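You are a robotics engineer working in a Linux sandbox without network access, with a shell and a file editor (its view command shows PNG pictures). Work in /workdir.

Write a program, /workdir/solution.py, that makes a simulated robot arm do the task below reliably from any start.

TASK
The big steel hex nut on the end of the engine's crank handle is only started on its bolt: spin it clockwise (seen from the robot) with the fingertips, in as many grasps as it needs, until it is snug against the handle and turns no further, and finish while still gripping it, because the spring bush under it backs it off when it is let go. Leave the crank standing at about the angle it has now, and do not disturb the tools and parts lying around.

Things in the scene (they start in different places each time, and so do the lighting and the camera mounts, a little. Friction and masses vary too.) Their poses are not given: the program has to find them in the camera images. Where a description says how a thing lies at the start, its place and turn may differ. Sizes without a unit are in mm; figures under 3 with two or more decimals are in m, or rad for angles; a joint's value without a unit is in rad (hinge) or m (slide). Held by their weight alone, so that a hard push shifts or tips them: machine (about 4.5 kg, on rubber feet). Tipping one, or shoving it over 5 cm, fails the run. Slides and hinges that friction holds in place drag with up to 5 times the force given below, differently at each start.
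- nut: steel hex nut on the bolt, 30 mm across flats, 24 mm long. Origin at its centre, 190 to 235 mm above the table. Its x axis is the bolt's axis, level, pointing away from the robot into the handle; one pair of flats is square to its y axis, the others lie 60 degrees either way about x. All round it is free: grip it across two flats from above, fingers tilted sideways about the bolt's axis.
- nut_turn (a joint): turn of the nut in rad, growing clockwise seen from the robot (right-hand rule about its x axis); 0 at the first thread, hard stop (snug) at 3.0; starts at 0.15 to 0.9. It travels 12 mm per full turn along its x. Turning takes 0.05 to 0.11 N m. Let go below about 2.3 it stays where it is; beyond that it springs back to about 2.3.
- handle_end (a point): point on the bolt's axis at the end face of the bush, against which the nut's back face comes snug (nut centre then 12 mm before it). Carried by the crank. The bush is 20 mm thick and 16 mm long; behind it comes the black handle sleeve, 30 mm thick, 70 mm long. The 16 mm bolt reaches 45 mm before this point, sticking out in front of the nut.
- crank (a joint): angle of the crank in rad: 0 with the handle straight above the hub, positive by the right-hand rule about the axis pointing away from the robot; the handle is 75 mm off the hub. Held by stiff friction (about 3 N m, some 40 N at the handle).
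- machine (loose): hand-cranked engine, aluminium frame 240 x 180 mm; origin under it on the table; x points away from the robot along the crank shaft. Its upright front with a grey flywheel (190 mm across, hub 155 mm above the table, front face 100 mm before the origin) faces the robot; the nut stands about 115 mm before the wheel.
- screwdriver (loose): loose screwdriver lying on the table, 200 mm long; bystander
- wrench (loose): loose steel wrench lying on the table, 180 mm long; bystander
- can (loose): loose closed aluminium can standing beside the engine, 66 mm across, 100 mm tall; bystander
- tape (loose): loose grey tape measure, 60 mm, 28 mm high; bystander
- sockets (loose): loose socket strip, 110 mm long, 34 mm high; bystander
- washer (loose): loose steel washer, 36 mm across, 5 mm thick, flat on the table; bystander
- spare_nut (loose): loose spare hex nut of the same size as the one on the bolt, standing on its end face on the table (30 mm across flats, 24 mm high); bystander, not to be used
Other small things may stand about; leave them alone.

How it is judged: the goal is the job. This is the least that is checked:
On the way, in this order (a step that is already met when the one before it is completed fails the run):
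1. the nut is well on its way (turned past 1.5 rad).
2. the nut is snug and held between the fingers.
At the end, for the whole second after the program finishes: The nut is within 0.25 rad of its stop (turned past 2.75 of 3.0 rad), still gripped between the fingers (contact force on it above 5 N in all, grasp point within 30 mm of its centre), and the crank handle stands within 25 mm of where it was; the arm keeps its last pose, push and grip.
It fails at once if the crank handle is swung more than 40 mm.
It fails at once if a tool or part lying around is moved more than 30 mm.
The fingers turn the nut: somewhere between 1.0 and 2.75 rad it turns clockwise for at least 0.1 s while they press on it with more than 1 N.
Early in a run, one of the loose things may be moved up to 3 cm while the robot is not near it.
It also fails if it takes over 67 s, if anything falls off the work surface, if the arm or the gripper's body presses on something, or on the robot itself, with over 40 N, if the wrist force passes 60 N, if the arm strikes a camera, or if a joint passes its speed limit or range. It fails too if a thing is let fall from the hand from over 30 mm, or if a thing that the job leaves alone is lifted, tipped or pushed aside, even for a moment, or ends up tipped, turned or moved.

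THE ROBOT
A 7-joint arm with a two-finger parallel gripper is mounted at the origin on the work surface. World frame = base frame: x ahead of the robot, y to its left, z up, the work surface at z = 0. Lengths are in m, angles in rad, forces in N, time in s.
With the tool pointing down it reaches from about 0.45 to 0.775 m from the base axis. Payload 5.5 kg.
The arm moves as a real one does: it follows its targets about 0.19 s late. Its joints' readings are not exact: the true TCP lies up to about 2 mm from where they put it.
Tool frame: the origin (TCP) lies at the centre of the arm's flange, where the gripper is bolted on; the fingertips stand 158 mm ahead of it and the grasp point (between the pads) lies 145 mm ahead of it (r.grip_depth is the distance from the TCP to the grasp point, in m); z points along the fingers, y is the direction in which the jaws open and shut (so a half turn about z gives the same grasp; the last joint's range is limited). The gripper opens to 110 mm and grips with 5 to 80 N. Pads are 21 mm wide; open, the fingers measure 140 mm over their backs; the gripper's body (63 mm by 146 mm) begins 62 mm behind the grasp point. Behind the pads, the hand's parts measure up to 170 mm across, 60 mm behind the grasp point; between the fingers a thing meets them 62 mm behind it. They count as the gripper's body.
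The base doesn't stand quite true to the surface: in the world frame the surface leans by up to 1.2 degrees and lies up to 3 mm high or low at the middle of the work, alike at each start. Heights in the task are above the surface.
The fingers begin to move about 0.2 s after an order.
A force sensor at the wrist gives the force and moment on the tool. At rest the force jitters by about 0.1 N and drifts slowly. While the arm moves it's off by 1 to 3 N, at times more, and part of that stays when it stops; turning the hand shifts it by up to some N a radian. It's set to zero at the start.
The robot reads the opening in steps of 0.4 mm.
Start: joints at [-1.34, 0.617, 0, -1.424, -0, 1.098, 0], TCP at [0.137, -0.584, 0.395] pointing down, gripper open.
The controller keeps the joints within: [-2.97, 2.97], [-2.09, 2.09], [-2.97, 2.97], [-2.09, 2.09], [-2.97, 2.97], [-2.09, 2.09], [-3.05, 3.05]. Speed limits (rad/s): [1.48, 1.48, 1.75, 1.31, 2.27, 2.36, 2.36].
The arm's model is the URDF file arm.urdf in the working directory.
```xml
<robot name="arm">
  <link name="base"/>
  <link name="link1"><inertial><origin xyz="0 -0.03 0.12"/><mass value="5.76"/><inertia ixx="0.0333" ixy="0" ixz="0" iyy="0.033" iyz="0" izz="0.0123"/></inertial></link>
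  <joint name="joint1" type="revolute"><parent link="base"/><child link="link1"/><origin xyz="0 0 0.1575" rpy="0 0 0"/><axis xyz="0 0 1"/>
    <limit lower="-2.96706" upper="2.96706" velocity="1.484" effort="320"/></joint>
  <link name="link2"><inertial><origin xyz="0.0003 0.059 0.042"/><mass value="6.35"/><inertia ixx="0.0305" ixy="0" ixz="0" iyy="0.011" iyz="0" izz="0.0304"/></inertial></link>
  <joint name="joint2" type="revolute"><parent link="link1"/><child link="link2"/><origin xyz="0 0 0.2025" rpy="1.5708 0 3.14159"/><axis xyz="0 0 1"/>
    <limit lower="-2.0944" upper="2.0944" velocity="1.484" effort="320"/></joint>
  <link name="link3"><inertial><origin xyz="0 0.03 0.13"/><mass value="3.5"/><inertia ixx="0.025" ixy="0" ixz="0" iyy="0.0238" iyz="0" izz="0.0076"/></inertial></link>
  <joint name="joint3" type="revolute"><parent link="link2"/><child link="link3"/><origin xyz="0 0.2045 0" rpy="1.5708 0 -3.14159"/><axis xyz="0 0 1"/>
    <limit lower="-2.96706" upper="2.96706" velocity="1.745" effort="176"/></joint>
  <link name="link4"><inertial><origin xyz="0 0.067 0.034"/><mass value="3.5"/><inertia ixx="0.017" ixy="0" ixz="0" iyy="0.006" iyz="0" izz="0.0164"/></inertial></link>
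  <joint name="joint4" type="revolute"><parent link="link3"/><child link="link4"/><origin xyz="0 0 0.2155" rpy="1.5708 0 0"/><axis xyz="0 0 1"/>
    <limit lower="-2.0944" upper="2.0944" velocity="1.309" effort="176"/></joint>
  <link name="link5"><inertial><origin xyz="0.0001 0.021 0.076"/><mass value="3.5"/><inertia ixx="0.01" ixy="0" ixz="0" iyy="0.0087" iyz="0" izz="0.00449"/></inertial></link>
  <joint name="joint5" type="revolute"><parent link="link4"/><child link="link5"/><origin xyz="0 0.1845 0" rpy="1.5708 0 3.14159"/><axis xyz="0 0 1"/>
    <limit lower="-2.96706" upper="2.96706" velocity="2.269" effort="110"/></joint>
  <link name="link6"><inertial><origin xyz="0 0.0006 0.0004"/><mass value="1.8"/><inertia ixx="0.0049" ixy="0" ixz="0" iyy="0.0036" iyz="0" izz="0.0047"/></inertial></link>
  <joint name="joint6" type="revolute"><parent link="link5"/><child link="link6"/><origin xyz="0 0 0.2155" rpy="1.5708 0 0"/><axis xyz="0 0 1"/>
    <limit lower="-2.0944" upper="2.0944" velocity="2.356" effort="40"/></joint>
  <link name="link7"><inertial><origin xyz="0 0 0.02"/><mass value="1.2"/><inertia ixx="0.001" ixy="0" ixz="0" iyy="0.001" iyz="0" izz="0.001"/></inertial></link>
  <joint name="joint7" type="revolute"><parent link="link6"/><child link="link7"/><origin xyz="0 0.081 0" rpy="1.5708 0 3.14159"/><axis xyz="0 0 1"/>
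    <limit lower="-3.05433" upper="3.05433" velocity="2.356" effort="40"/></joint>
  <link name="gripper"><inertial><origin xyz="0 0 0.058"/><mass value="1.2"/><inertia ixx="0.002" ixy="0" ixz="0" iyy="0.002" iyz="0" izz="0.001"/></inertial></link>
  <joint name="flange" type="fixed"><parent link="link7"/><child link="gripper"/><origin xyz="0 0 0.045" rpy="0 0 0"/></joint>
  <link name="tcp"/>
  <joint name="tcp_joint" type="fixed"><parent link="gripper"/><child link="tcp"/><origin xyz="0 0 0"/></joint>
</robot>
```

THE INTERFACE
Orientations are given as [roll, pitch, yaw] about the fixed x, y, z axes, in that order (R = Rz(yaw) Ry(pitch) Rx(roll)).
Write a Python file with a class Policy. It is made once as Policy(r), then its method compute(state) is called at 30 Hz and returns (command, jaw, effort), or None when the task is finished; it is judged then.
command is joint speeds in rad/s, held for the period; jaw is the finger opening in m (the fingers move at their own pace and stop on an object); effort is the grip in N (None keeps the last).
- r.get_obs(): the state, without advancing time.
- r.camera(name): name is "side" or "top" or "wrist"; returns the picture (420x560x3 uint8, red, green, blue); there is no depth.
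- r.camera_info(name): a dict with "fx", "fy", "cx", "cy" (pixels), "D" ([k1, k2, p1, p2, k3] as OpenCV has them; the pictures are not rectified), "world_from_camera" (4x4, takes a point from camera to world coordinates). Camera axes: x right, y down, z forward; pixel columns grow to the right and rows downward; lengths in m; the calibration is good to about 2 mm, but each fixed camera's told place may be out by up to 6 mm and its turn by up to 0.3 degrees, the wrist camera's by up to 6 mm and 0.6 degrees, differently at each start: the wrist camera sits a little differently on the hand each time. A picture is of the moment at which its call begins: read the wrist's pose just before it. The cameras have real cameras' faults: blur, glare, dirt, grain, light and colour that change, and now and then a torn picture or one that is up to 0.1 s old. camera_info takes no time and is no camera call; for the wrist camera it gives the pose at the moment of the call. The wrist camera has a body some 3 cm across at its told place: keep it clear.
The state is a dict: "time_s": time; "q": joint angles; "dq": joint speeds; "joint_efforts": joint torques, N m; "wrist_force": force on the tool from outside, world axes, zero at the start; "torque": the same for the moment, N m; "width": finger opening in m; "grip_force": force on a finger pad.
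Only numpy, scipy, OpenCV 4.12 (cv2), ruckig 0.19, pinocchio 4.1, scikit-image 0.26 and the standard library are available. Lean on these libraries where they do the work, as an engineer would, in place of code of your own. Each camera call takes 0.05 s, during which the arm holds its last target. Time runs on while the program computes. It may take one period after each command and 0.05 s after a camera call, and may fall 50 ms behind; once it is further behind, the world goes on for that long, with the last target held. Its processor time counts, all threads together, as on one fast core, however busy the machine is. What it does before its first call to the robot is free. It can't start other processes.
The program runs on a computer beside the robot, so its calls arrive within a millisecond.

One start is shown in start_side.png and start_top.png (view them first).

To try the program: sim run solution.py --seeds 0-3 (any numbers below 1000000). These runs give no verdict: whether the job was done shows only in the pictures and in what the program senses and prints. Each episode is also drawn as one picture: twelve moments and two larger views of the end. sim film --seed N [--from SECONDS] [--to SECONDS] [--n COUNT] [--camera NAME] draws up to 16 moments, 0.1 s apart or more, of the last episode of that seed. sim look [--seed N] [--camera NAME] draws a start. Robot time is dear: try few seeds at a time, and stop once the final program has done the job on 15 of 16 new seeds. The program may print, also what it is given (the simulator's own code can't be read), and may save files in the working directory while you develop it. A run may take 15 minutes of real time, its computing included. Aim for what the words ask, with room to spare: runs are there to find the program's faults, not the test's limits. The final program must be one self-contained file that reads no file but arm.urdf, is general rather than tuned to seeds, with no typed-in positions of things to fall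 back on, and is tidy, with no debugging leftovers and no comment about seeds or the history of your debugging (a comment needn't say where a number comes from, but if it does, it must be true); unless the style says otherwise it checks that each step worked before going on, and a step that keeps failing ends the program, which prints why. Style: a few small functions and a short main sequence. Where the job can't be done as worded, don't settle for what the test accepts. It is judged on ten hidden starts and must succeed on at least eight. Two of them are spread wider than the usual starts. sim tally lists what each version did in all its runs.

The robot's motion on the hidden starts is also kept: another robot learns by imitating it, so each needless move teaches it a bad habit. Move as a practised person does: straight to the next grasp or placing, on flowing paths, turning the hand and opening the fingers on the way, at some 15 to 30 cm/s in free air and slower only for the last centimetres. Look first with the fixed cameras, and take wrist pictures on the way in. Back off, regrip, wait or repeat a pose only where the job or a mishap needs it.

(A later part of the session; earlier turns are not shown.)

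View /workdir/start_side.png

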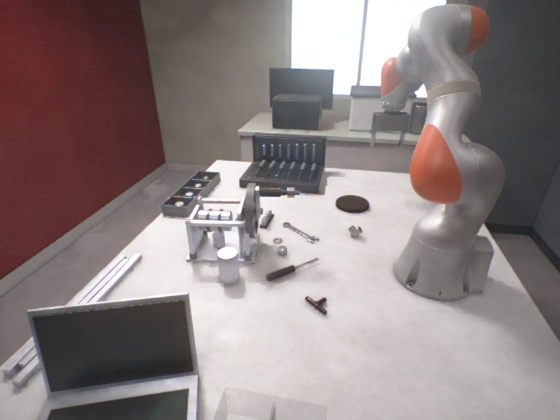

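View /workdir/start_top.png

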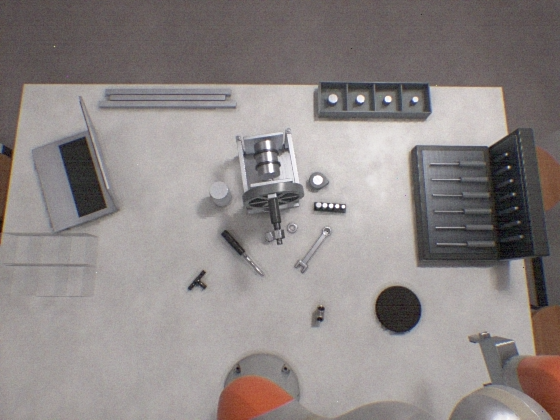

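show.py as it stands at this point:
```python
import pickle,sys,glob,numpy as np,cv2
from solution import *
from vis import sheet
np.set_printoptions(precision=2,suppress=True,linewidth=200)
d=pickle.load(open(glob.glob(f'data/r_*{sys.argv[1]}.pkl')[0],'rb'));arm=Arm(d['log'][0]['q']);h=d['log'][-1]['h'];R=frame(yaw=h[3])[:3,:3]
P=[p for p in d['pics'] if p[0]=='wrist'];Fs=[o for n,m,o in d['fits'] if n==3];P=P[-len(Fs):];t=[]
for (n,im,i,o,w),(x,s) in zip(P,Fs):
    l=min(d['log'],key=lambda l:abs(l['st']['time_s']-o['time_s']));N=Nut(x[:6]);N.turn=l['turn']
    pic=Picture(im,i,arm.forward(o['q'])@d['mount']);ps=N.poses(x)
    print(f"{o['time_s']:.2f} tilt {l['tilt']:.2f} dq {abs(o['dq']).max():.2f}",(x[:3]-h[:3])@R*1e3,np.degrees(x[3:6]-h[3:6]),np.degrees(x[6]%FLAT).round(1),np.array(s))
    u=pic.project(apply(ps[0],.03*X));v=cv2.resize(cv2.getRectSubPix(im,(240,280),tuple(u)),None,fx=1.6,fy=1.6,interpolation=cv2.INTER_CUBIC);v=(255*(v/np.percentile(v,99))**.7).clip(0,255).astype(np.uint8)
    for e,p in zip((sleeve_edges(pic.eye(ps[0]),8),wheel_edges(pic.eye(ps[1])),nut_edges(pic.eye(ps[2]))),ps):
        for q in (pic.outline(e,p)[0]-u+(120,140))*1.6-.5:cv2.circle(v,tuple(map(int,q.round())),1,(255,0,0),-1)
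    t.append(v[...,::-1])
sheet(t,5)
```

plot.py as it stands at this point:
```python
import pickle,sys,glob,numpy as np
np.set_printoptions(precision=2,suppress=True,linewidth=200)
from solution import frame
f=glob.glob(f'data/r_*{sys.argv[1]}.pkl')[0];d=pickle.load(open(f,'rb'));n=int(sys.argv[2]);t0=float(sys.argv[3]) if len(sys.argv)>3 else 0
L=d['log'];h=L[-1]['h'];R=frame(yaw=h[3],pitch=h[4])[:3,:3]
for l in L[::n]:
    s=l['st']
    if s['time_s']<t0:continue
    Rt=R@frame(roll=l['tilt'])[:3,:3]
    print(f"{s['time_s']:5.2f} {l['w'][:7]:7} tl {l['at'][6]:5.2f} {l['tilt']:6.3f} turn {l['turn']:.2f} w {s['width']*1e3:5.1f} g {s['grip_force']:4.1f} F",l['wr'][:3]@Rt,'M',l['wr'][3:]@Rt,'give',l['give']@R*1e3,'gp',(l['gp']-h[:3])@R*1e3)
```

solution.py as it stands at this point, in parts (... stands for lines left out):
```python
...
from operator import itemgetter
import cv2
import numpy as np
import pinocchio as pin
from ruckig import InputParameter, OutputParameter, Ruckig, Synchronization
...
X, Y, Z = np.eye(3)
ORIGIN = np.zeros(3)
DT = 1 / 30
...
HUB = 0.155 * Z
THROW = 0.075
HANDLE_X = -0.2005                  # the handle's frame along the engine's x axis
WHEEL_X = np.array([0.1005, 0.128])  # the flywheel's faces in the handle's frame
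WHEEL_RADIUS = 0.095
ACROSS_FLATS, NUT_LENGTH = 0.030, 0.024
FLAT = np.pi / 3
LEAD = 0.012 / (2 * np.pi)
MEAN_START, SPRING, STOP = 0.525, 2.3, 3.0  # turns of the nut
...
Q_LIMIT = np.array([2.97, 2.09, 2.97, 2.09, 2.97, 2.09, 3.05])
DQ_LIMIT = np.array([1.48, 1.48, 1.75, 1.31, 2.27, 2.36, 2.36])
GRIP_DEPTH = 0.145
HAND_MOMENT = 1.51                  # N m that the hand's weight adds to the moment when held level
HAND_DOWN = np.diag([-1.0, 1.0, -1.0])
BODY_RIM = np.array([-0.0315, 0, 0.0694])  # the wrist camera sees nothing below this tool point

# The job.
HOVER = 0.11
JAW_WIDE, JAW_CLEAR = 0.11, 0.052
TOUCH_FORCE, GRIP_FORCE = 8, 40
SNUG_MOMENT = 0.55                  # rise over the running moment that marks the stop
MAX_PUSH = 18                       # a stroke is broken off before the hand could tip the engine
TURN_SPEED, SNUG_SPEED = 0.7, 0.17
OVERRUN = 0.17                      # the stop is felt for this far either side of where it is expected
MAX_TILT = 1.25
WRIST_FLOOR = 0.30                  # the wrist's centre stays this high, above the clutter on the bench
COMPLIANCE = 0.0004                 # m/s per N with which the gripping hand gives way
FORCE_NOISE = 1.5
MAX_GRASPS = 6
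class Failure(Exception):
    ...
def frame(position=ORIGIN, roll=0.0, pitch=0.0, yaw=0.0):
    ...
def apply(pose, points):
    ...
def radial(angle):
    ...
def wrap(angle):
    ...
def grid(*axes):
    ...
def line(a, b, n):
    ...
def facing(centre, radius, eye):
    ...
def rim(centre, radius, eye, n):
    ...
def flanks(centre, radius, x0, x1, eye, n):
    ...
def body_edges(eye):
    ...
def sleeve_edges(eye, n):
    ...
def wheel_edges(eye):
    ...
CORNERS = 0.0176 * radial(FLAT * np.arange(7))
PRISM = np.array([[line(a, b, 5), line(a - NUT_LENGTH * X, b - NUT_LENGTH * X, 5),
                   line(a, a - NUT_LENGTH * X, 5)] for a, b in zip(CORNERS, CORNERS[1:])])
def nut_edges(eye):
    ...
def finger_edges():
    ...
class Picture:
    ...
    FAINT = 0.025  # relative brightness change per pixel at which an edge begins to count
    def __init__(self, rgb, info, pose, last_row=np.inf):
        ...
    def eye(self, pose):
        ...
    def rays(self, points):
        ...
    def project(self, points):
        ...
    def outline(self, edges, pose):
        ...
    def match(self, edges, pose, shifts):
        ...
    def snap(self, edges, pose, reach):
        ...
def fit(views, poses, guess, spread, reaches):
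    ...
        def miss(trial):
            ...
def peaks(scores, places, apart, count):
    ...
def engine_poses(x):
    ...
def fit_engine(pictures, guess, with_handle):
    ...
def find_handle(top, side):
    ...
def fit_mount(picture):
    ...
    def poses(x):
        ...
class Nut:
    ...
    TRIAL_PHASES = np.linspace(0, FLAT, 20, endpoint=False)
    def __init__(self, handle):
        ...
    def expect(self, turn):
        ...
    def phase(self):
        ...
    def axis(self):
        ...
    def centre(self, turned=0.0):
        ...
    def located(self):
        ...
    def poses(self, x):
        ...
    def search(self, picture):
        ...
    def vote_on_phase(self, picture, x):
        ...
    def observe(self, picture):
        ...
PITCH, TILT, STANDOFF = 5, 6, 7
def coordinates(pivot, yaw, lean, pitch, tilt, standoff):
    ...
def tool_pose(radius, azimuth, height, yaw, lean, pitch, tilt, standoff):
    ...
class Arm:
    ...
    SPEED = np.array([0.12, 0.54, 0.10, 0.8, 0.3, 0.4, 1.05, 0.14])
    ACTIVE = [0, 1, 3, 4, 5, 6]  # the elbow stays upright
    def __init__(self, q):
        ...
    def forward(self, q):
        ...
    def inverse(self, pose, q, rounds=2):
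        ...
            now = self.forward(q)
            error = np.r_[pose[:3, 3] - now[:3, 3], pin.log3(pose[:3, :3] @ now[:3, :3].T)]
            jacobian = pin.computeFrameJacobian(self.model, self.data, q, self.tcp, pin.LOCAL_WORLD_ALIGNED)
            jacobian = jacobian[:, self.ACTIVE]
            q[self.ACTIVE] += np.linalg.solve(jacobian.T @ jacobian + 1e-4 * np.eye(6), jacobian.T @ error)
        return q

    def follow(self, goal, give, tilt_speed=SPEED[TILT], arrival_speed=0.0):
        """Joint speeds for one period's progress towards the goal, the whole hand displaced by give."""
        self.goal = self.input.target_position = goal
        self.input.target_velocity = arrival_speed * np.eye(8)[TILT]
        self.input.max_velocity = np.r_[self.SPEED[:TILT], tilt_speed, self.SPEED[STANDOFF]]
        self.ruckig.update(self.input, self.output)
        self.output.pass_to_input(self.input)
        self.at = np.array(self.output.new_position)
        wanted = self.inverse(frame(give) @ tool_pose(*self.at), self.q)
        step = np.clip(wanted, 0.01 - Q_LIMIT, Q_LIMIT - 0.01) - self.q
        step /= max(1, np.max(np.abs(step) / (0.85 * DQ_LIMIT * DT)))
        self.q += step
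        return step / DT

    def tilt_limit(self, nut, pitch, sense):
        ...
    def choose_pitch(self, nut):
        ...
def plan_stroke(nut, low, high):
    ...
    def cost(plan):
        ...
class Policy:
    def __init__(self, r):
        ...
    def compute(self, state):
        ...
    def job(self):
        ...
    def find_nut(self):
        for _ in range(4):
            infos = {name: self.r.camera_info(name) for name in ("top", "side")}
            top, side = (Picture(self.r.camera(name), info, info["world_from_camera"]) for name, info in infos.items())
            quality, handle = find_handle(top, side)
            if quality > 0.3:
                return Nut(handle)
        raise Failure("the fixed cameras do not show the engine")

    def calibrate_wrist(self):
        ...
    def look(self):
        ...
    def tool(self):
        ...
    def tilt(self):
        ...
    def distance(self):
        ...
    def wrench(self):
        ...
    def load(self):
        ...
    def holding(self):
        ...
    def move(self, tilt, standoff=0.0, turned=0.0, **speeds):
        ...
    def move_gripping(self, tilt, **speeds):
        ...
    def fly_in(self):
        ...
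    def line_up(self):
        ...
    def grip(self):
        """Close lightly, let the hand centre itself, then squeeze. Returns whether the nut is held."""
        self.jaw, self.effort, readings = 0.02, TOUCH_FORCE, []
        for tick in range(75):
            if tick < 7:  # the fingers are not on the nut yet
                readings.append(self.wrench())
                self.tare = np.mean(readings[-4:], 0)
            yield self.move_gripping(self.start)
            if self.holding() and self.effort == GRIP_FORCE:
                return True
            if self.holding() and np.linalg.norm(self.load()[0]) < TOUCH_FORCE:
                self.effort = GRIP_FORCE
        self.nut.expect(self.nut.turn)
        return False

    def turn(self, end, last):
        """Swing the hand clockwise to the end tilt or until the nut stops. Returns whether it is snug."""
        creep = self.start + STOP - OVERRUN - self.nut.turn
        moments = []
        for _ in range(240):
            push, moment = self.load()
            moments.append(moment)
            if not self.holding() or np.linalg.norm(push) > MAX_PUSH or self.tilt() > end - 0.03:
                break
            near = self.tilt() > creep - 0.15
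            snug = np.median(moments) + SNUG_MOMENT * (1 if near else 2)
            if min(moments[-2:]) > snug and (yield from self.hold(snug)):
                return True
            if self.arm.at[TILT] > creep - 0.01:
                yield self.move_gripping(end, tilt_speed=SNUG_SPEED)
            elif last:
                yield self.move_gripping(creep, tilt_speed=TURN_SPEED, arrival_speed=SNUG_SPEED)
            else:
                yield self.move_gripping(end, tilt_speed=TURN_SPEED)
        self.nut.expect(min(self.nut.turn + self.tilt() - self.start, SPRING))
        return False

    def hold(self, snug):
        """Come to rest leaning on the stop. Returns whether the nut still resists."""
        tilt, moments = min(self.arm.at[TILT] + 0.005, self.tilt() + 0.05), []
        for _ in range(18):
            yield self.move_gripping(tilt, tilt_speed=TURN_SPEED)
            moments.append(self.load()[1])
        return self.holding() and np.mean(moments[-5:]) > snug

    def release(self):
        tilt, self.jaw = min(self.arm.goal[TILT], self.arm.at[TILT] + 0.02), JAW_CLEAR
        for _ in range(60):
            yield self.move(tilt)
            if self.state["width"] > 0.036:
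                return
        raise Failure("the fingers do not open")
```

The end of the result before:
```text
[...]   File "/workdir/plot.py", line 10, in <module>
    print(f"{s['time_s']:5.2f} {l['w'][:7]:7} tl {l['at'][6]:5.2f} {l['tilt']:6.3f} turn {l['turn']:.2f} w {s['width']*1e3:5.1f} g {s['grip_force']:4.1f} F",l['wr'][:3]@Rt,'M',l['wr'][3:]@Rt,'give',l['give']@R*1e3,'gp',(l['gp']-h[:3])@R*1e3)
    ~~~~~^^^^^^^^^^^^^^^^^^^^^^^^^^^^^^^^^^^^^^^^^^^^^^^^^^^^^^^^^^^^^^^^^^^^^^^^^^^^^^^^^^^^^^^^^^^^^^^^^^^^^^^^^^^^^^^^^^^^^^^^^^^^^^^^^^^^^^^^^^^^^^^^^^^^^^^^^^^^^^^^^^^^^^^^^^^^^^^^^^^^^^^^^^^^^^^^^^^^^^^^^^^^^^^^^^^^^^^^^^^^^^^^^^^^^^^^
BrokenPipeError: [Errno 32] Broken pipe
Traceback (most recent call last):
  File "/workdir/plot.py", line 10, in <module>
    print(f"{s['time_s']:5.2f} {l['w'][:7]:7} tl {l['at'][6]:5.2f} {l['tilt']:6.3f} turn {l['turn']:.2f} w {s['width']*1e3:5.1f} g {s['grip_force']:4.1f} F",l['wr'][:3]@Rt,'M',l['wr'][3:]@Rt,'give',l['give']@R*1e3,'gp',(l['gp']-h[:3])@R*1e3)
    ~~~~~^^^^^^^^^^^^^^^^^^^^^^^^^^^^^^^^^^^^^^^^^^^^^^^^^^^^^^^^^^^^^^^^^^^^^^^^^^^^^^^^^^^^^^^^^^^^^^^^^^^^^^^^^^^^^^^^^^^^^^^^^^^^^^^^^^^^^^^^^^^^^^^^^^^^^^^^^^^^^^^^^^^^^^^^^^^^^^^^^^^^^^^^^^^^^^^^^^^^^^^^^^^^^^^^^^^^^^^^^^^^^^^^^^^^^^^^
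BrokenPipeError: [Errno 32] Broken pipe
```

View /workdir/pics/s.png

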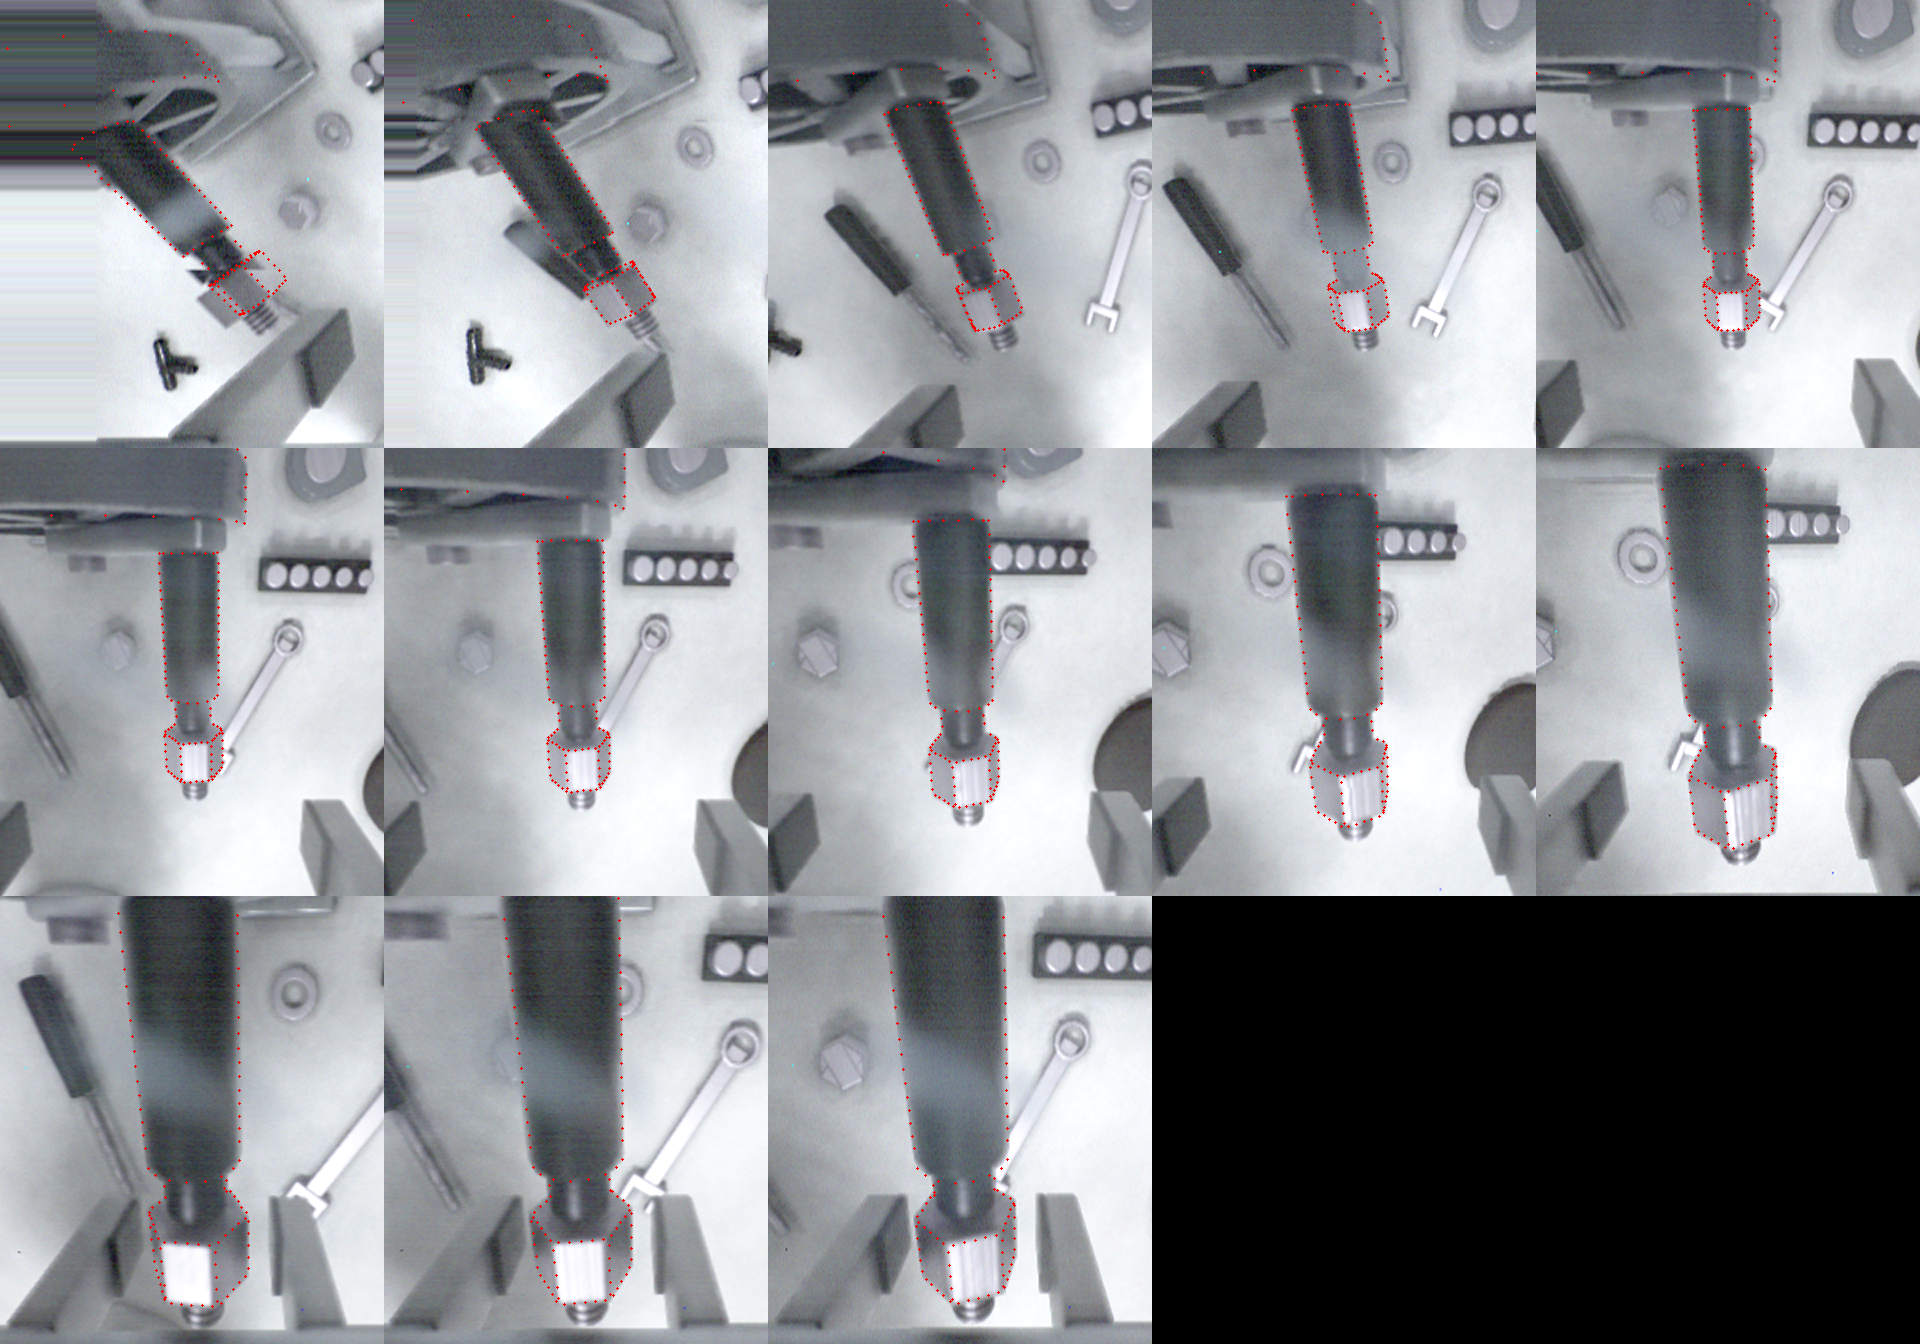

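```bash
cd /workdir; python - <<'E'
s=open('solution.py').read()
def rep(a,b):
    global s
    assert s.count(a)==1,a
    s=s.replace(a,b)
rep('0.7, 0.17','0.62, 0.17')
rep('quality > 0.3:','quality > 0.27:')
rep('''        self.jaw, self.effort, readings = 0.02, TOUCH_FORCE, []
        for tick in range(75):
            if tick < 7:''','''        self.effort, readings = TOUCH_FORCE, []
        for tick in range(75):
            self.jaw = max(0.037 - CLOSING_SPEED * DT * tick, 0.02)
            if tick < 7:''')
rep('''        self.nut.expect(self.nut.turn)
''','')
rep('''        self.nut.expect(min(self.nut.turn + self.tilt() - self.start, SPRING))
''','')
rep('self.tilt() > end - 0.03','self.arm.at[TILT] > end - 0.005')
rep('''    def release(self):
''','''    def release(self):
        """Let go, and note how far the nut should now be turned."""
''')
rep('''            yield self.move(tilt)
            if self.state["width"] > 0.036:
''','''            yield self.move_gripping(tilt)
            if self.state["width"] > 0.036:
                self.nut.expect(min(self.nut.turn + self.tilt() - self.start, SPRING))
''')
rep('TOUCH_FORCE, GRIP_FORCE','CLOSING_SPEED = 0.07\nTOUCH_FORCE, GRIP_FORCE')
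open('solution.py','w').write(s)
E
cat > mock.py <<'E'
from solution import *
import collections
np.set_printoptions(precision=2,suppress=True,linewidth=200)
r=np.random.default_rng(1);C=collections.Counter();worst=0;vm=0
for i in range(250):
    rad,az,ry,cr,t=r.uniform(.61,.8),r.uniform(-.45,.45),r.uniform(-.65,.65),r.uniform(-1.15,1.15),r.uniform(.15,.9);yaw=az+ry
    p=engine_poses(np.r_[rad*np.cos(az),rad*np.sin(az),0,yaw,cr,0,0,0])[2][:3,3];n=Nut(np.r_[p,yaw,0,cr]);n.turn=t
    a=Arm([-1.34,.617,0,-1.424,0,1.098,0]);pitch,lo,hi=a.choose_pitch(n);err=0;sp=0
    def go(tilt,off,tol,ts=1.05):
        global err,sp
        for k in range(400):
            g=coordinates(n.centre(),yaw,0,pitch,tilt,off);v=a.follow(g,ORIGIN,ts);sp=max(sp,(abs(v)/DQ_LIMIT).max())
            if k>3:err=max(err,np.linalg.norm(apply(a.forward(a.q),.145*Z)-apply(tool_pose(*a.at),.145*Z)))
            if np.linalg.norm((tool_pose(*g)-tool_pose(*a.at))[:3,3])<tol:return
    go(0,HOVER,.05);seq=[];skew=0
    for g in range(1,7):
        s,e,last=plan_stroke(n,lo,hi);seq+=[s,e];skew=max(skew,abs(wrap(s-n.phase)));go(s,0,.001);go(e,0,.001,.62)
        if n.turn+e-s>STOP+.05:break
        n.turn=min(n.turn+e-s,SPRING)
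    C[g]+=1
    if g>2 or skew>.02 or err>.002 or sp>.84:print(g,'r',np.array([np.hypot(*n.centre()[:2]),ry,cr]),'pitch',pitch,np.array([lo,hi]),np.array(seq),f'skew {skew:.2f} err {err*1e3:.1f} sp {sp:.2f}')
print(C)
E
OMP_NUM_THREADS=1 python mock.py
```

```text
2 r [0.57 0.48 0.3 ] pitch 0.0 [-1.25  1.1 ] [-1.03  0.43 -0.62  0.33] skew 0.00 err 1.1 sp 0.85
2 r [ 0.45 -0.39  1.14] pitch 0.12 [-0.95  1.1 ] [-0.62  1.1  -0.95  0.17] skew 0.04 err 0.0 sp 0.72
2 r [0.54 0.61 0.63] pitch 0.24 [-1.2   0.85] [-0.72  0.35 -0.7   0.66] skew 0.00 err 0.0 sp 0.84
2 r [0.6  0.54 0.44] pitch 0.0 [-1.25  0.95] [-1.13  0.37 -0.67  0.46] skew 0.00 err 3.0 sp 0.85
2 r [ 0.46 -0.37 -0.84] pitch 0.24 [-1.2  0.6] [-1.2   0.22 -0.99  0.23] skew 0.16 err 0.0 sp 0.47
2 r [0.61 0.45 1.01] pitch 0.0 [-1.15  1.  ] [-0.92  0.97 -1.12 -0.01] skew 0.00 err 1.4 sp 0.85
2 r [ 0.54 -0.54 -0.65] pitch 0.12 [-1.   1.1] [-0.19  1.1  -1.    0.42] skew 0.00 err 0.1 sp 0.85
2 r [0.49 0.6  0.58] pitch 0.36 [-1.05  0.95] [-1.05  0.47 -0.63  0.61] skew 0.06 err 0.0 sp 0.85
3 r [ 0.41  0.16 -0.88] pitch 0.12 [-1.2   0.85] [-0.65  0.85 -0.2   0.29 -0.76  0.19] skew 0.00 err 0.0 sp 0.64
2 r [0.61 0.54 0.39] pitch -0.15 [-1.25  1.05] [-1.03  0.42 -0.62  0.42] skew 0.00 err 13.3 sp 0.85
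3 r [ 0.44  0.63 -1.14] pitch 0.0 [-0.1  1.1] [-0.1   1.02  0.4   1.02 -0.02  0.98] skew 0.43 err 0.0 sp 0.47
3 r [ 0.51 -0.59 -0.99] pitch 0.12 [-1.05  0.55] [-0.78  0.55 -0.5   0.18 -0.87  0.08] skew 0.00 err 0.0 sp 0.83
2 r [0.55 0.61 0.44] pitch 0.24 [-1.25  0.85] [-0.88  0.32 -0.72  0.47] skew 0.00 err 0.3 sp 0.85
2 r [ 0.56 -0.39 -0.91] pitch 0.0 [-1.15  1.15] [-0.47  1.05 -1.05  0.16] skew 0.00 err 0.0 sp 0.85
2 r [0.58 0.54 0.82] pitch 0.0 [-1.2  1. ] [-0.96  0.42 -0.62  0.85] skew 0.00 err 6.4 sp 0.85
3 r [ 0.46  0.55 -1.15] pitch 0.24 [-1.1  0.3] [-0.87  0.12 -0.92  0.03 -1.02 -0.07] skew 0.00 err 0.0 sp 0.76
2 r [ 0.62 -0.52 -0.28] pitch -0.15 [-1.1   1.25] [-0.84  0.6  -0.45  0.79] skew 0.00 err 0.2 sp 0.85
2 r [ 0.58  0.64 -1.05] pitch 0.0 [-1.15  1.  ] [-0.28  0.97 -1.12  0.02] skew 0.00 err 1.9 sp 0.85
2 r [ 0.42 -0.53  0.77] pitch 0.36 [-0.9   0.75] [-0.79  0.45 -0.65  0.75] skew 0.05 err 0.0 sp 0.57
2 r [0.64 0.43 0.91] pitch -0.15 [-1.15  1.1 ] [-0.83  0.5  -0.55  0.94] skew 0.00 err 7.8 sp 0.85
2 r [ 0.6  -0.6  -0.91] pitch 0.0 [-0.9   1.15] [-0.37  0.65 -0.46  1.15] skew 0.06 err 0.2 sp 0.85
2 r [ 0.65 -0.65 -0.66] pitch -0.15 [-0.85  1.2 ] [ 0.06  1.2  -0.85  0.46] skew 0.04 err 28.4 sp 0.85
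2 r [0.53 0.58 0.7 ] pitch 0.24 [-1.15  0.9 ] [-1.03  0.4  -0.65  0.73] skew 0.00 err 0.0 sp 0.85
3 r [ 0.44  0.53 -1.1 ] pitch 0.0 [-0.15  1.15] [ 0.11  1.15  0.1   1.02 -0.02  1.03] skew 0.00 err 0.0 sp 0.41
2 r [0.59 0.44 1.09] pitch 0.0 [-1.15  1.05] [-0.23  1.   -1.1   0.07] skew 0.00 err 0.3 sp 0.85
2 r [ 0.46  0.59 -0.03] pitch 0.36 [-0.85  1.05] [-0.85  0.62 -0.46  1.04] skew 0.04 err 0.0 sp 0.71
2 r [ 0.56  0.61 -1.13] pitch 0.0 [-1.1  1.1] [-0.66  0.52 -0.52  0.99] skew 0.00 err 1.5 sp 0.85
3 r [ 0.41  0.2  -1.14] pitch 0.12 [-1.1  0.6] [-0.6   0.27 -0.77  0.04 -1.01 -0.06] skew 0.00 err 0.0 sp 0.67
2 r [ 0.66 -0.61 -0.73] pitch -0.15 [-0.85  1.2 ] [-0.37  1.2  -0.85  0.39] skew 0.04 err 20.8 sp 0.85
2 r [ 0.5  -0.63 -0.14] pitch 0.36 [-0.9   1.05] [-0.9   0.6  -0.55  0.93] skew 0.10 err 0.0 sp 0.61
2 r [0.61 0.56 0.83] pitch -0.15 [-1.1   1.05] [-0.89  0.5  -0.55  0.86] skew 0.00 err 16.4 sp 0.85
2 r [ 0.55  0.47 -0.21] pitch 0.0 [-1.25  1.2 ] [-1.    0.5  -0.55  0.86] skew 0.00 err 0.0 sp 0.85
2 r [ 0.39 -0.35  1.05] pitch 0.36 [-0.6  1.1] [-0.6   0.77 -0.42  1.08] skew 0.15 err 0.0 sp 0.57
3 r [0.49 0.63 0.22] pitch 0.36 [-1.05  0.9 ] [-0.25  0.9  -0.15  0.34 -0.7   0.25] skew 0.00 err 0.0 sp 0.67
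3 r [0.69 0.65 1.04] pitch -0.15 [-1.15  0.7 ] [-0.4   0.7  -0.35  0.12 -0.93  0.02] skew 0.00 err 14.8 sp 0.85
2 r [ 0.45  0.55 -0.57] pitch 0.36 [-1.2   0.65] [-1.2   0.25 -0.89  0.51] skew 0.09 err 0.0 sp 0.67
2 r [0.43 0.17 1.15] pitch 0.12 [-0.95  1.1 ] [-0.34  1.1  -0.95  0.17] skew 0.04 err 0.0 sp 0.73
2 r [0.57 0.6  0.58] pitch 0.12 [-1.25  0.85] [-1.02  0.32 -0.72  0.61] skew 0.00 err 2.5 sp 0.85
3 r [ 0.55 -0.61 -1.04] pitch 0.12 [-0.95  0.7 ] [-0.72  0.4  -0.65  0.13 -0.92  0.03] skew 0.00 err 0.0 sp 0.66
2 r [ 0.6  -0.6  -0.04] pitch 0.0 [-0.9   1.25] [-0.8   0.7  -0.35  1.03] skew 0.00 err 0.0 sp 0.85
2 r [0.62 0.55 0.71] pitch -0.15 [-1.2  1. ] [-0.91  0.42 -0.62  0.74] skew 0.00 err 15.6 sp 0.85
2 r [ 0.46  0.56 -0.79] pitch 0.36 [-1.15  0.4 ] [-1.15  0.15 -1.11  0.28] skew 0.21 err 0.0 sp 0.67
2 r [0.58 0.58 0.32] pitch 0.0 [-1.25  0.95] [-1.25  0.37 -0.68  0.35] skew 0.01 err 4.8 sp 0.85
2 r [0.6  0.52 1.13] pitch 0.0 [-1.1   0.95] [-0.57  0.95 -1.1   0.15] skew 0.04 err 2.7 sp 0.85
1 r [ 0.51 -0.2   0.18] pitch 0.0 [-1.25  1.25] [-1.25  1.25] skew 0.03 err 0.0 sp 0.41
2 r [ 0.54 -0.39 -0.94] pitch 0.0 [-1.15  1.15] [-0.68  1.05 -1.05  0.14] skew 0.00 err 0.1 sp 0.85
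2 r [ 0.63 -0.39 -1.11] pitch -0.15 [-1.1  1.1] [-0.49  0.52 -0.52  1.01] skew 0.00 err 0.0 sp 0.85
2 r [0.65 0.52 0.98] pitch -0.15 [-1.15  0.95] [-0.29  0.95 -1.15 -0.04] skew 0.00 err 13.0 sp 0.85
3 r [ 0.51 -0.62 -0.8 ] pitch 0.24 [-0.95  0.65] [-0.63  0.65 -0.4   0.37 -0.68  0.27] skew 0.00 err 0.0 sp 0.78
Counter({2: 237, 3: 10, 1: 3})
```

```bash
cd /workdir; python - <<'E'
s=open('solution.py').read()
def rep(a,b):
    global s
    assert s.count(a)==1,a
    s=s.replace(a,b)
rep('''        self.input.max_velocity = np.r_''','''        tilt_speed = min(tilt_speed, self.easy_tilt_speed())
        self.input.max_velocity = np.r_''')
rep('''    def follow(self''','''    def easy_tilt_speed(self):
        """The speed of tilt that keeps every joint well under its limit, also over the coming stretch."""
        ahead = 0.15 * np.sign(self.input.current_velocity[TILT])
        here, there = (self.inverse(tool_pose(*self.at + tilt * np.eye(8)[TILT]), self.q) for tilt in (0, ahead))
        return max(0.6 * 0.15 / max(np.max(np.abs(there - here) / DQ_LIMIT), 1e-3), 0.25)

    def follow(self''')
open('solution.py','w').write(s)
E
OMP_NUM_THREADS=1 python mock.py | awk '/Counter/ || $(NF-2)>1.0 || $NF>0.84'
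(cat solution.py dev_tail.py; cat <<'E'
_fh=find_handle
def find_handle(a,b):
    q,h=_fh(a,b);k=np.random.default_rng(int(h[0]*1e6)).uniform(0,6.28);h[:2]+=.03*np.array([np.cos(k),np.sin(k)]);h[3]+=.05*np.sign(np.sin(5*k));return q,h
E
) > dev_shift.py; sim run dev_shift.py --seeds 10-12 | grep -v drawn; python summ.py 3
```

```text
2 r [0.49 0.6  0.58] pitch 0.36 [-1.05  0.95] [-1.05  0.47 -0.63  0.61] skew 0.06 err 0.0 sp 0.85
2 r [0.55 0.61 0.44] pitch 0.24 [-1.25  0.85] [-0.88  0.32 -0.72  0.47] skew 0.00 err 0.3 sp 0.85
2 r [0.64 0.43 0.91] pitch -0.15 [-1.15  1.1 ] [-0.83  0.5  -0.55  0.94] skew 0.00 err 0.3 sp 0.85
2 r [ 0.65 -0.65 -0.66] pitch -0.15 [-0.85  1.2 ] [ 0.06  1.2  -0.85  0.46] skew 0.04 err 1.6 sp 0.85
2 r [ 0.56  0.61 -1.13] pitch 0.0 [-1.1  1.1] [-0.66  0.52 -0.52  0.99] skew 0.00 err 0.0 sp 0.85
2 r [ 0.66 -0.61 -0.73] pitch -0.15 [-0.85  1.2 ] [-0.37  1.2  -0.85  0.39] skew 0.04 err 1.1 sp 0.85
2 r [0.61 0.56 0.83] pitch -0.15 [-1.1   1.05] [-0.89  0.5  -0.55  0.86] skew 0.00 err 0.2 sp 0.85
Counter({2: 237, 3: 10, 1: 3})
seed 10: ran (16.27 s, 0.24 s of it while the program computed)
  peaks (forces smoothed over 0.04 s; joint_speed as a share of its limit): {'wrist_N': 9.29, 'joint_speed': 0.52}
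  printed:
    The nut is snug and held.
    log 8407305227353 pitch 0.0 swing [-1.25  1.25] pics 18
seed 11: ran (15.93 s, 0.28 s of it while the program computed)
  peaks (forces smoothed over 0.04 s; joint_speed as a share of its limit): {'wrist_N': 8.79, 'joint_speed': 0.53}
  printed:
    The nut is snug and held.
    log 8406122965074 pitch 0.0 swing [-1.2  1.2] pics 15
seed 12: ran (17.1 s, 0.28 s of it while the program computed)
  peaks (forces smoothed over 0.04 s; joint_speed as a share of its limit): {'wrist_N': 9.07, 'joint_speed': 0.52}
  printed:
    The nut is snug and held.
    log 8410858477021 pitch 0.0 swing [-1.25  1.25] pics 17
3 run
965074 h [ 0.47  0.16  0.21  0.09  0.02 -0.73] dh [ 25.07 -23.91  -0.13   2.43   1.32  -0.4 ] eng 0.45 mount [0.86 0.82 0.87] vmax 0.31 cpu 0.096
   sup [1.13 1.05 1.23 1.18 1.27 1.22 1.06 1.12 1.18 1.07]
    fly_in@3.8 line_up@5.4 grip[13 F8] turn[-0.94>0.34 nut 0.85>2.12 w30.0 F6 M0.06/0.18 give1.3] release@8.6 line_up@10.3 grip[12 F7] turn[-0.57>0.27 nut 2.26>3.09 w30.0 F6 M-0.08/0.16 give0.9] hold[M1.25>1.18 F3] job@14.6
227353 h [ 0.49 -0.05  0.23 -0.26  0.02  0.01] dh [ 15.97 -25.76   3.9    2.93   0.86  -1.2 ] eng 0.41 mount [0.85 0.85 0.85] vmax 0.31 cpu 0.062
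   sup [0.89 1.13 1.13 1.29 1.21 1.08 1.15 1.15 1.1  1.2  1.19 1.15 1.17]
    fly_in@2.9 line_up@4.9 grip[13 F4] turn[-0.75>0.45 nut 0.28>1.48 w30.0 F6 M0.16/0.27 give0.7] release@8.0 line_up@9.8 grip[12 F7] turn[-0.61>0.91 nut 1.47>2.98 w30.0 F9 M0.17/0.37 give2.3] hold[M1.05>0.99 F4] job@15.0
477021 h [ 0.42  0.24  0.23  0.4   0.03 -0.32] dh [-28.7    2.45   0.71   2.9    1.94  -2.89] eng 0.43 mount [0.8  0.74 0.77] vmax 0.31 cpu 0.089
   sup [1.09 1.02 1.1  1.16 1.23 1.05 0.99 1.08 0.87 1.18 1.17 1.09]
    fly_in@4.2 line_up@6.0 grip[13 F2] turn[-1.04>0.45 nut 0.33>1.82 w30.0 F7 M0.19/0.43 give1.4] release@9.5 line_up@11.1 grip[13 F9] turn[-0.54>0.62 nut 1.89>3.04 w30.0 F9 M0.06/0.25 give2.4] hold[M1.28>1.25 F4] job@15.8
```

```bash
cd /workdir; python show.py 965074; python plot.py 965074 3 7.9 2>/dev/null| cut -c1-110 | head -34; python show.py 477021 | tail -5
```

```text
3.57 tilt 0.00 dq 0.54 [-0.26 -0.15 -3.74] [-0.25 -0.7  -2.65] 5.1 [0.52 0.51 0.61]
3.78 tilt 0.00 dq 0.45 [-0.72 -0.29 -2.84] [ 0.46  0.08 -1.24] 4.7 [0.5  0.62 0.55]
4.47 tilt -0.17 dq 0.88 [ 0.03 -0.91 -0.72] [ 0.19 -0.32  0.03] 3.1 [0.64 0.53 0.59]
4.72 tilt -0.37 dq 0.74 [ 0.32 -0.41 -0.37] [ 0.    0.01 -0.24] 7.1 [0.68 0.49 0.5 ]
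4.97 tilt -0.58 dq 0.62 [0.93 0.4  0.67] [-0.43  0.65  0.  ] 6.8 [0.69 0.39 0.58]
5.22 tilt -0.78 dq 0.44 [0.58 0.8  0.67] [-0.19  0.22  0.  ] 5.3 [0.62 0.42 0.59]
9.20 tilt 0.26 dq 1.16 [-0.27 -0.13 -0.41] [-0.1  -0.28  0.81] 29.1 [0.57 0.13 0.49]
9.45 tilt 0.06 dq 1.18 [-0.24 -0.23 -0.29] [ 0.06  0.   -1.39] 27.7 [0.55 0.21 0.57]
9.70 tilt -0.15 dq 0.98 [0. 0. 0.] [ 0.14 -0.6   0.56] 27.4 [0.61 0.19 0.57]
9.95 tilt -0.36 dq 0.67 [0.36 0.33 0.62] [ 0.1  -0.19  0.43] 26.3 [0.56 0.34 0.51]
 7.93 turn    tl  0.25  0.117 turn 0.85 w  30.0 g 40.0 F [-1.18 -3.63 -1.91] M [-0.05 -0.01  0.23] give [ 0.33
 8.03 turn    tl  0.31  0.178 turn 0.85 w  30.0 g 40.0 F [-1.52 -3.98 -1.97] M [0.08 0.04 0.24] give [ 0.31 -0
 8.13 turn    tl  0.37  0.240 turn 0.85 w  30.0 g 40.0 F [-1.25 -3.78 -1.96] M [0.13 0.26 0.25] give [ 0.27 -0
 8.23 turn    tl  0.41  0.301 turn 0.85 w  30.0 g 40.0 F [-2.85 -3.1  -1.47] M [0.16 0.21 0.26] give [ 0.22 -1
 8.33 release tl  0.42  0.354 turn 0.85 w  30.0 g 40.0 F [-3.99 -2.55 -2.69] M [0.28 0.33 0.27] give [ 0.11 -1
 8.43 release tl  0.42  0.390 turn 0.85 w  30.0 g 40.0 F [-6.37 -1.94 -4.2 ] M [0.29 0.34 0.29] give [-0.06 -1
 8.53 release tl  0.42  0.409 turn 0.85 w  30.0 g 40.0 F [-6.65 -1.86 -5.39] M [0.24 0.46 0.28] give [-0.27 -1
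 8.63 line_up tl  0.42  0.417 turn 2.19 w  47.5 g  0.0 F [-0.1  -1.88  1.24] M [0.28 0.11 0.15] give [-0.21 -0
 8.73 line_up tl  0.41  0.419 turn 2.19 w  51.3 g  0.0 F [-0.29 -1.8   1.03] M [0.27 0.08 0.15] give [-0.16 -0
 8.83 line_up tl  0.37  0.417 turn 2.19 w  52.1 g  0.0 F [-0.1  -2.26  1.56] M [0.34 0.11 0.14] give [-0.11 -0
 8.93 line_up tl  0.31  0.402 turn 2.19 w  52.1 g  0.0 F [-0.02 -2.58  1.92] M [0.36 0.12 0.15] give [-0.08 -0
 9.03 line_up tl  0.23  0.366 turn 2.19 w  52.1 g  0.0 F [-0.47 -3.16  1.78] M [0.43 0.05 0.14] give [-0.06 -0
 9.13 line_up tl  0.13  0.307 turn 2.19 w  52.1 g  0.0 F [-0.24 -3.18  1.5 ] M [0.43 0.07 0.14] give [-0.04 -0
 9.28 line_up tl  0.02  0.186 turn 2.29 w  52.1 g  0.0 F [ 0.23 -0.53  1.04] M [0.08 0.13 0.14] give [-0.03 -0
 9.38 line_up tl -0.08  0.113 turn 2.29 w  52.1 g  0.0 F [ 0.26 -2.    0.62] M [0.22 0.11 0.14] give [-0.02 -0
 9.53 line_up tl -0.19 -0.019 turn 2.27 w  52.1 g  0.0 F [ 0.08 -0.01  0.  ] M [-0.01  0.09  0.11] give [-0.02
 9.63 line_up tl -0.29 -0.095 turn 2.27 w  52.1 g  0.0 F [ 0.06 -1.54  0.76] M [0.15 0.05 0.1 ] give [-0.01 -0
 9.78 line_up tl -0.39 -0.227 turn 2.26 w  52.1 g  0.0 F [-0.38 -0.42  0.19] M [ 0.04 -0.    0.1 ] give [-0.01
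 9.88 line_up tl -0.47 -0.303 turn 2.26 w  52.1 g  0.0 F [-0.79 -2.38  0.77] M [ 0.24 -0.09  0.09] give [-0.01
10.03 line_up tl -0.53 -0.418 turn 2.26 w  52.1 g  0.0 F [ 0.05 -0.1   0.51] M [-0.02  0.04  0.06] give [-0.  
10.13 line_up tl -0.56 -0.472 turn 2.26 w  52.1 g  0.0 F [ 0.68 -0.73  0.55] M [0.03 0.12 0.07] give [-0.   -0
10.23 line_up tl -0.57 -0.516 turn 2.26 w  52.1 g  0.0 F [ 0.72 -0.91 -0.02] M [0.08 0.13 0.06] give [-0.   -0
10.33 grip    tl -0.57 -0.546 turn 2.26 w  52.1 g  0.0 F [-0.08  0.35 -0.04] M [-0.05 -0.01  0.  ] give [-0.  
10.43 grip    tl -0.57 -0.560 turn 2.26 w  52.1 g  0.0 F [-0.11 -0.1   0.36] M [ 0.01 -0.02 -0.01] give [-0.  
10.53 grip    tl -0.57 -0.566 turn 2.26 w  47.1 g  0.0 F [-0.02  0.04  0.02] M [-0.   -0.    0.01] give [-0.  
10.63 grip    tl -0.57 -0.568 turn 2.26 w  33.1 g  0.0 F [-0.08 -0.37 -0.2 ] M [ 0.05 -0.02  0.  ] give [-0.  
10.73 turn    tl -0.57 -0.569 turn 2.26 w  30.0 g 40.0 F [ 0.26  2.6  -1.1 ] M [ 0.13  0.   -0.02] give [ 0.  
10.83 turn    tl -0.56 -0.569 turn 2.26 w  30.0 g 40.0 F [-0.02  2.16 -0.67] M [ 0.11 -0.01 -0.02] give [ 0.  
10.93 turn    tl -0.52 -0.565 turn 2.26 w  30.0 g 40.0 F [ 0.75  1.48 -1.07] M [ 0.    0.   -0.02] give [ 0.01
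11.03 turn    tl -0.47 -0.550 turn 2.26 w  30.0 g 40.0 F [0.93 0.4  0.37] M [-0.07 -0.03 -0.01] give [ 0.01  0
11.13 turn    tl -0.40 -0.516 turn 2.26 w  30.0 g 40.0 F [ 0.69 -0.14  0.89] M [-0.14 -0.07 -0.01] give [ 0.01
11.23 turn    tl -0.34 -0.467 turn 2.26 w  30.0 g 40.0 F [ 1.37 -1.08  2.17] M [-0.02 -0.1   0.01] give [ 0.02
11.33 turn    tl -0.28 -0.410 turn 2.26 w  30.0 g 40.0 F [ 2.07 -0.58  2.77] M [-0.1  -0.12  0.03] give [ 0.07
11.43 turn    tl -0.22 -0.349 turn 2.26 w  30.0 g 40.0 F [ 1.43 -1.27  2.  ] M [-0.03 -0.29  0.05] give [ 0.1 
10.12 tilt 0.36 dq 1.04 [-1.18 -0.82 -1.21] [-0.25 -1.    0.77] 28.6 [0.54 0.13 0.53]
10.37 tilt 0.15 dq 1.18 [-1.24 -0.13 -1.27] [ 0.   -0.33 -0.41] 27.1 [0.46 0.18 0.41]
10.62 tilt -0.05 dq 1.12 [-0.16 -0.33 -0.21] [0.1  0.   0.85] 30.1 [0.51 0.17 0.67]
10.87 tilt -0.26 dq 0.91 [0. 0. 0.] [0.07 0.43 0.05] 27.8 [0.52 0.14 0.65]
11.12 tilt -0.44 dq 0.49 [0.49 0.46 0.51] [-0.4   0.47  1.08] 30.0 [0.46 0.2  0.63]
```

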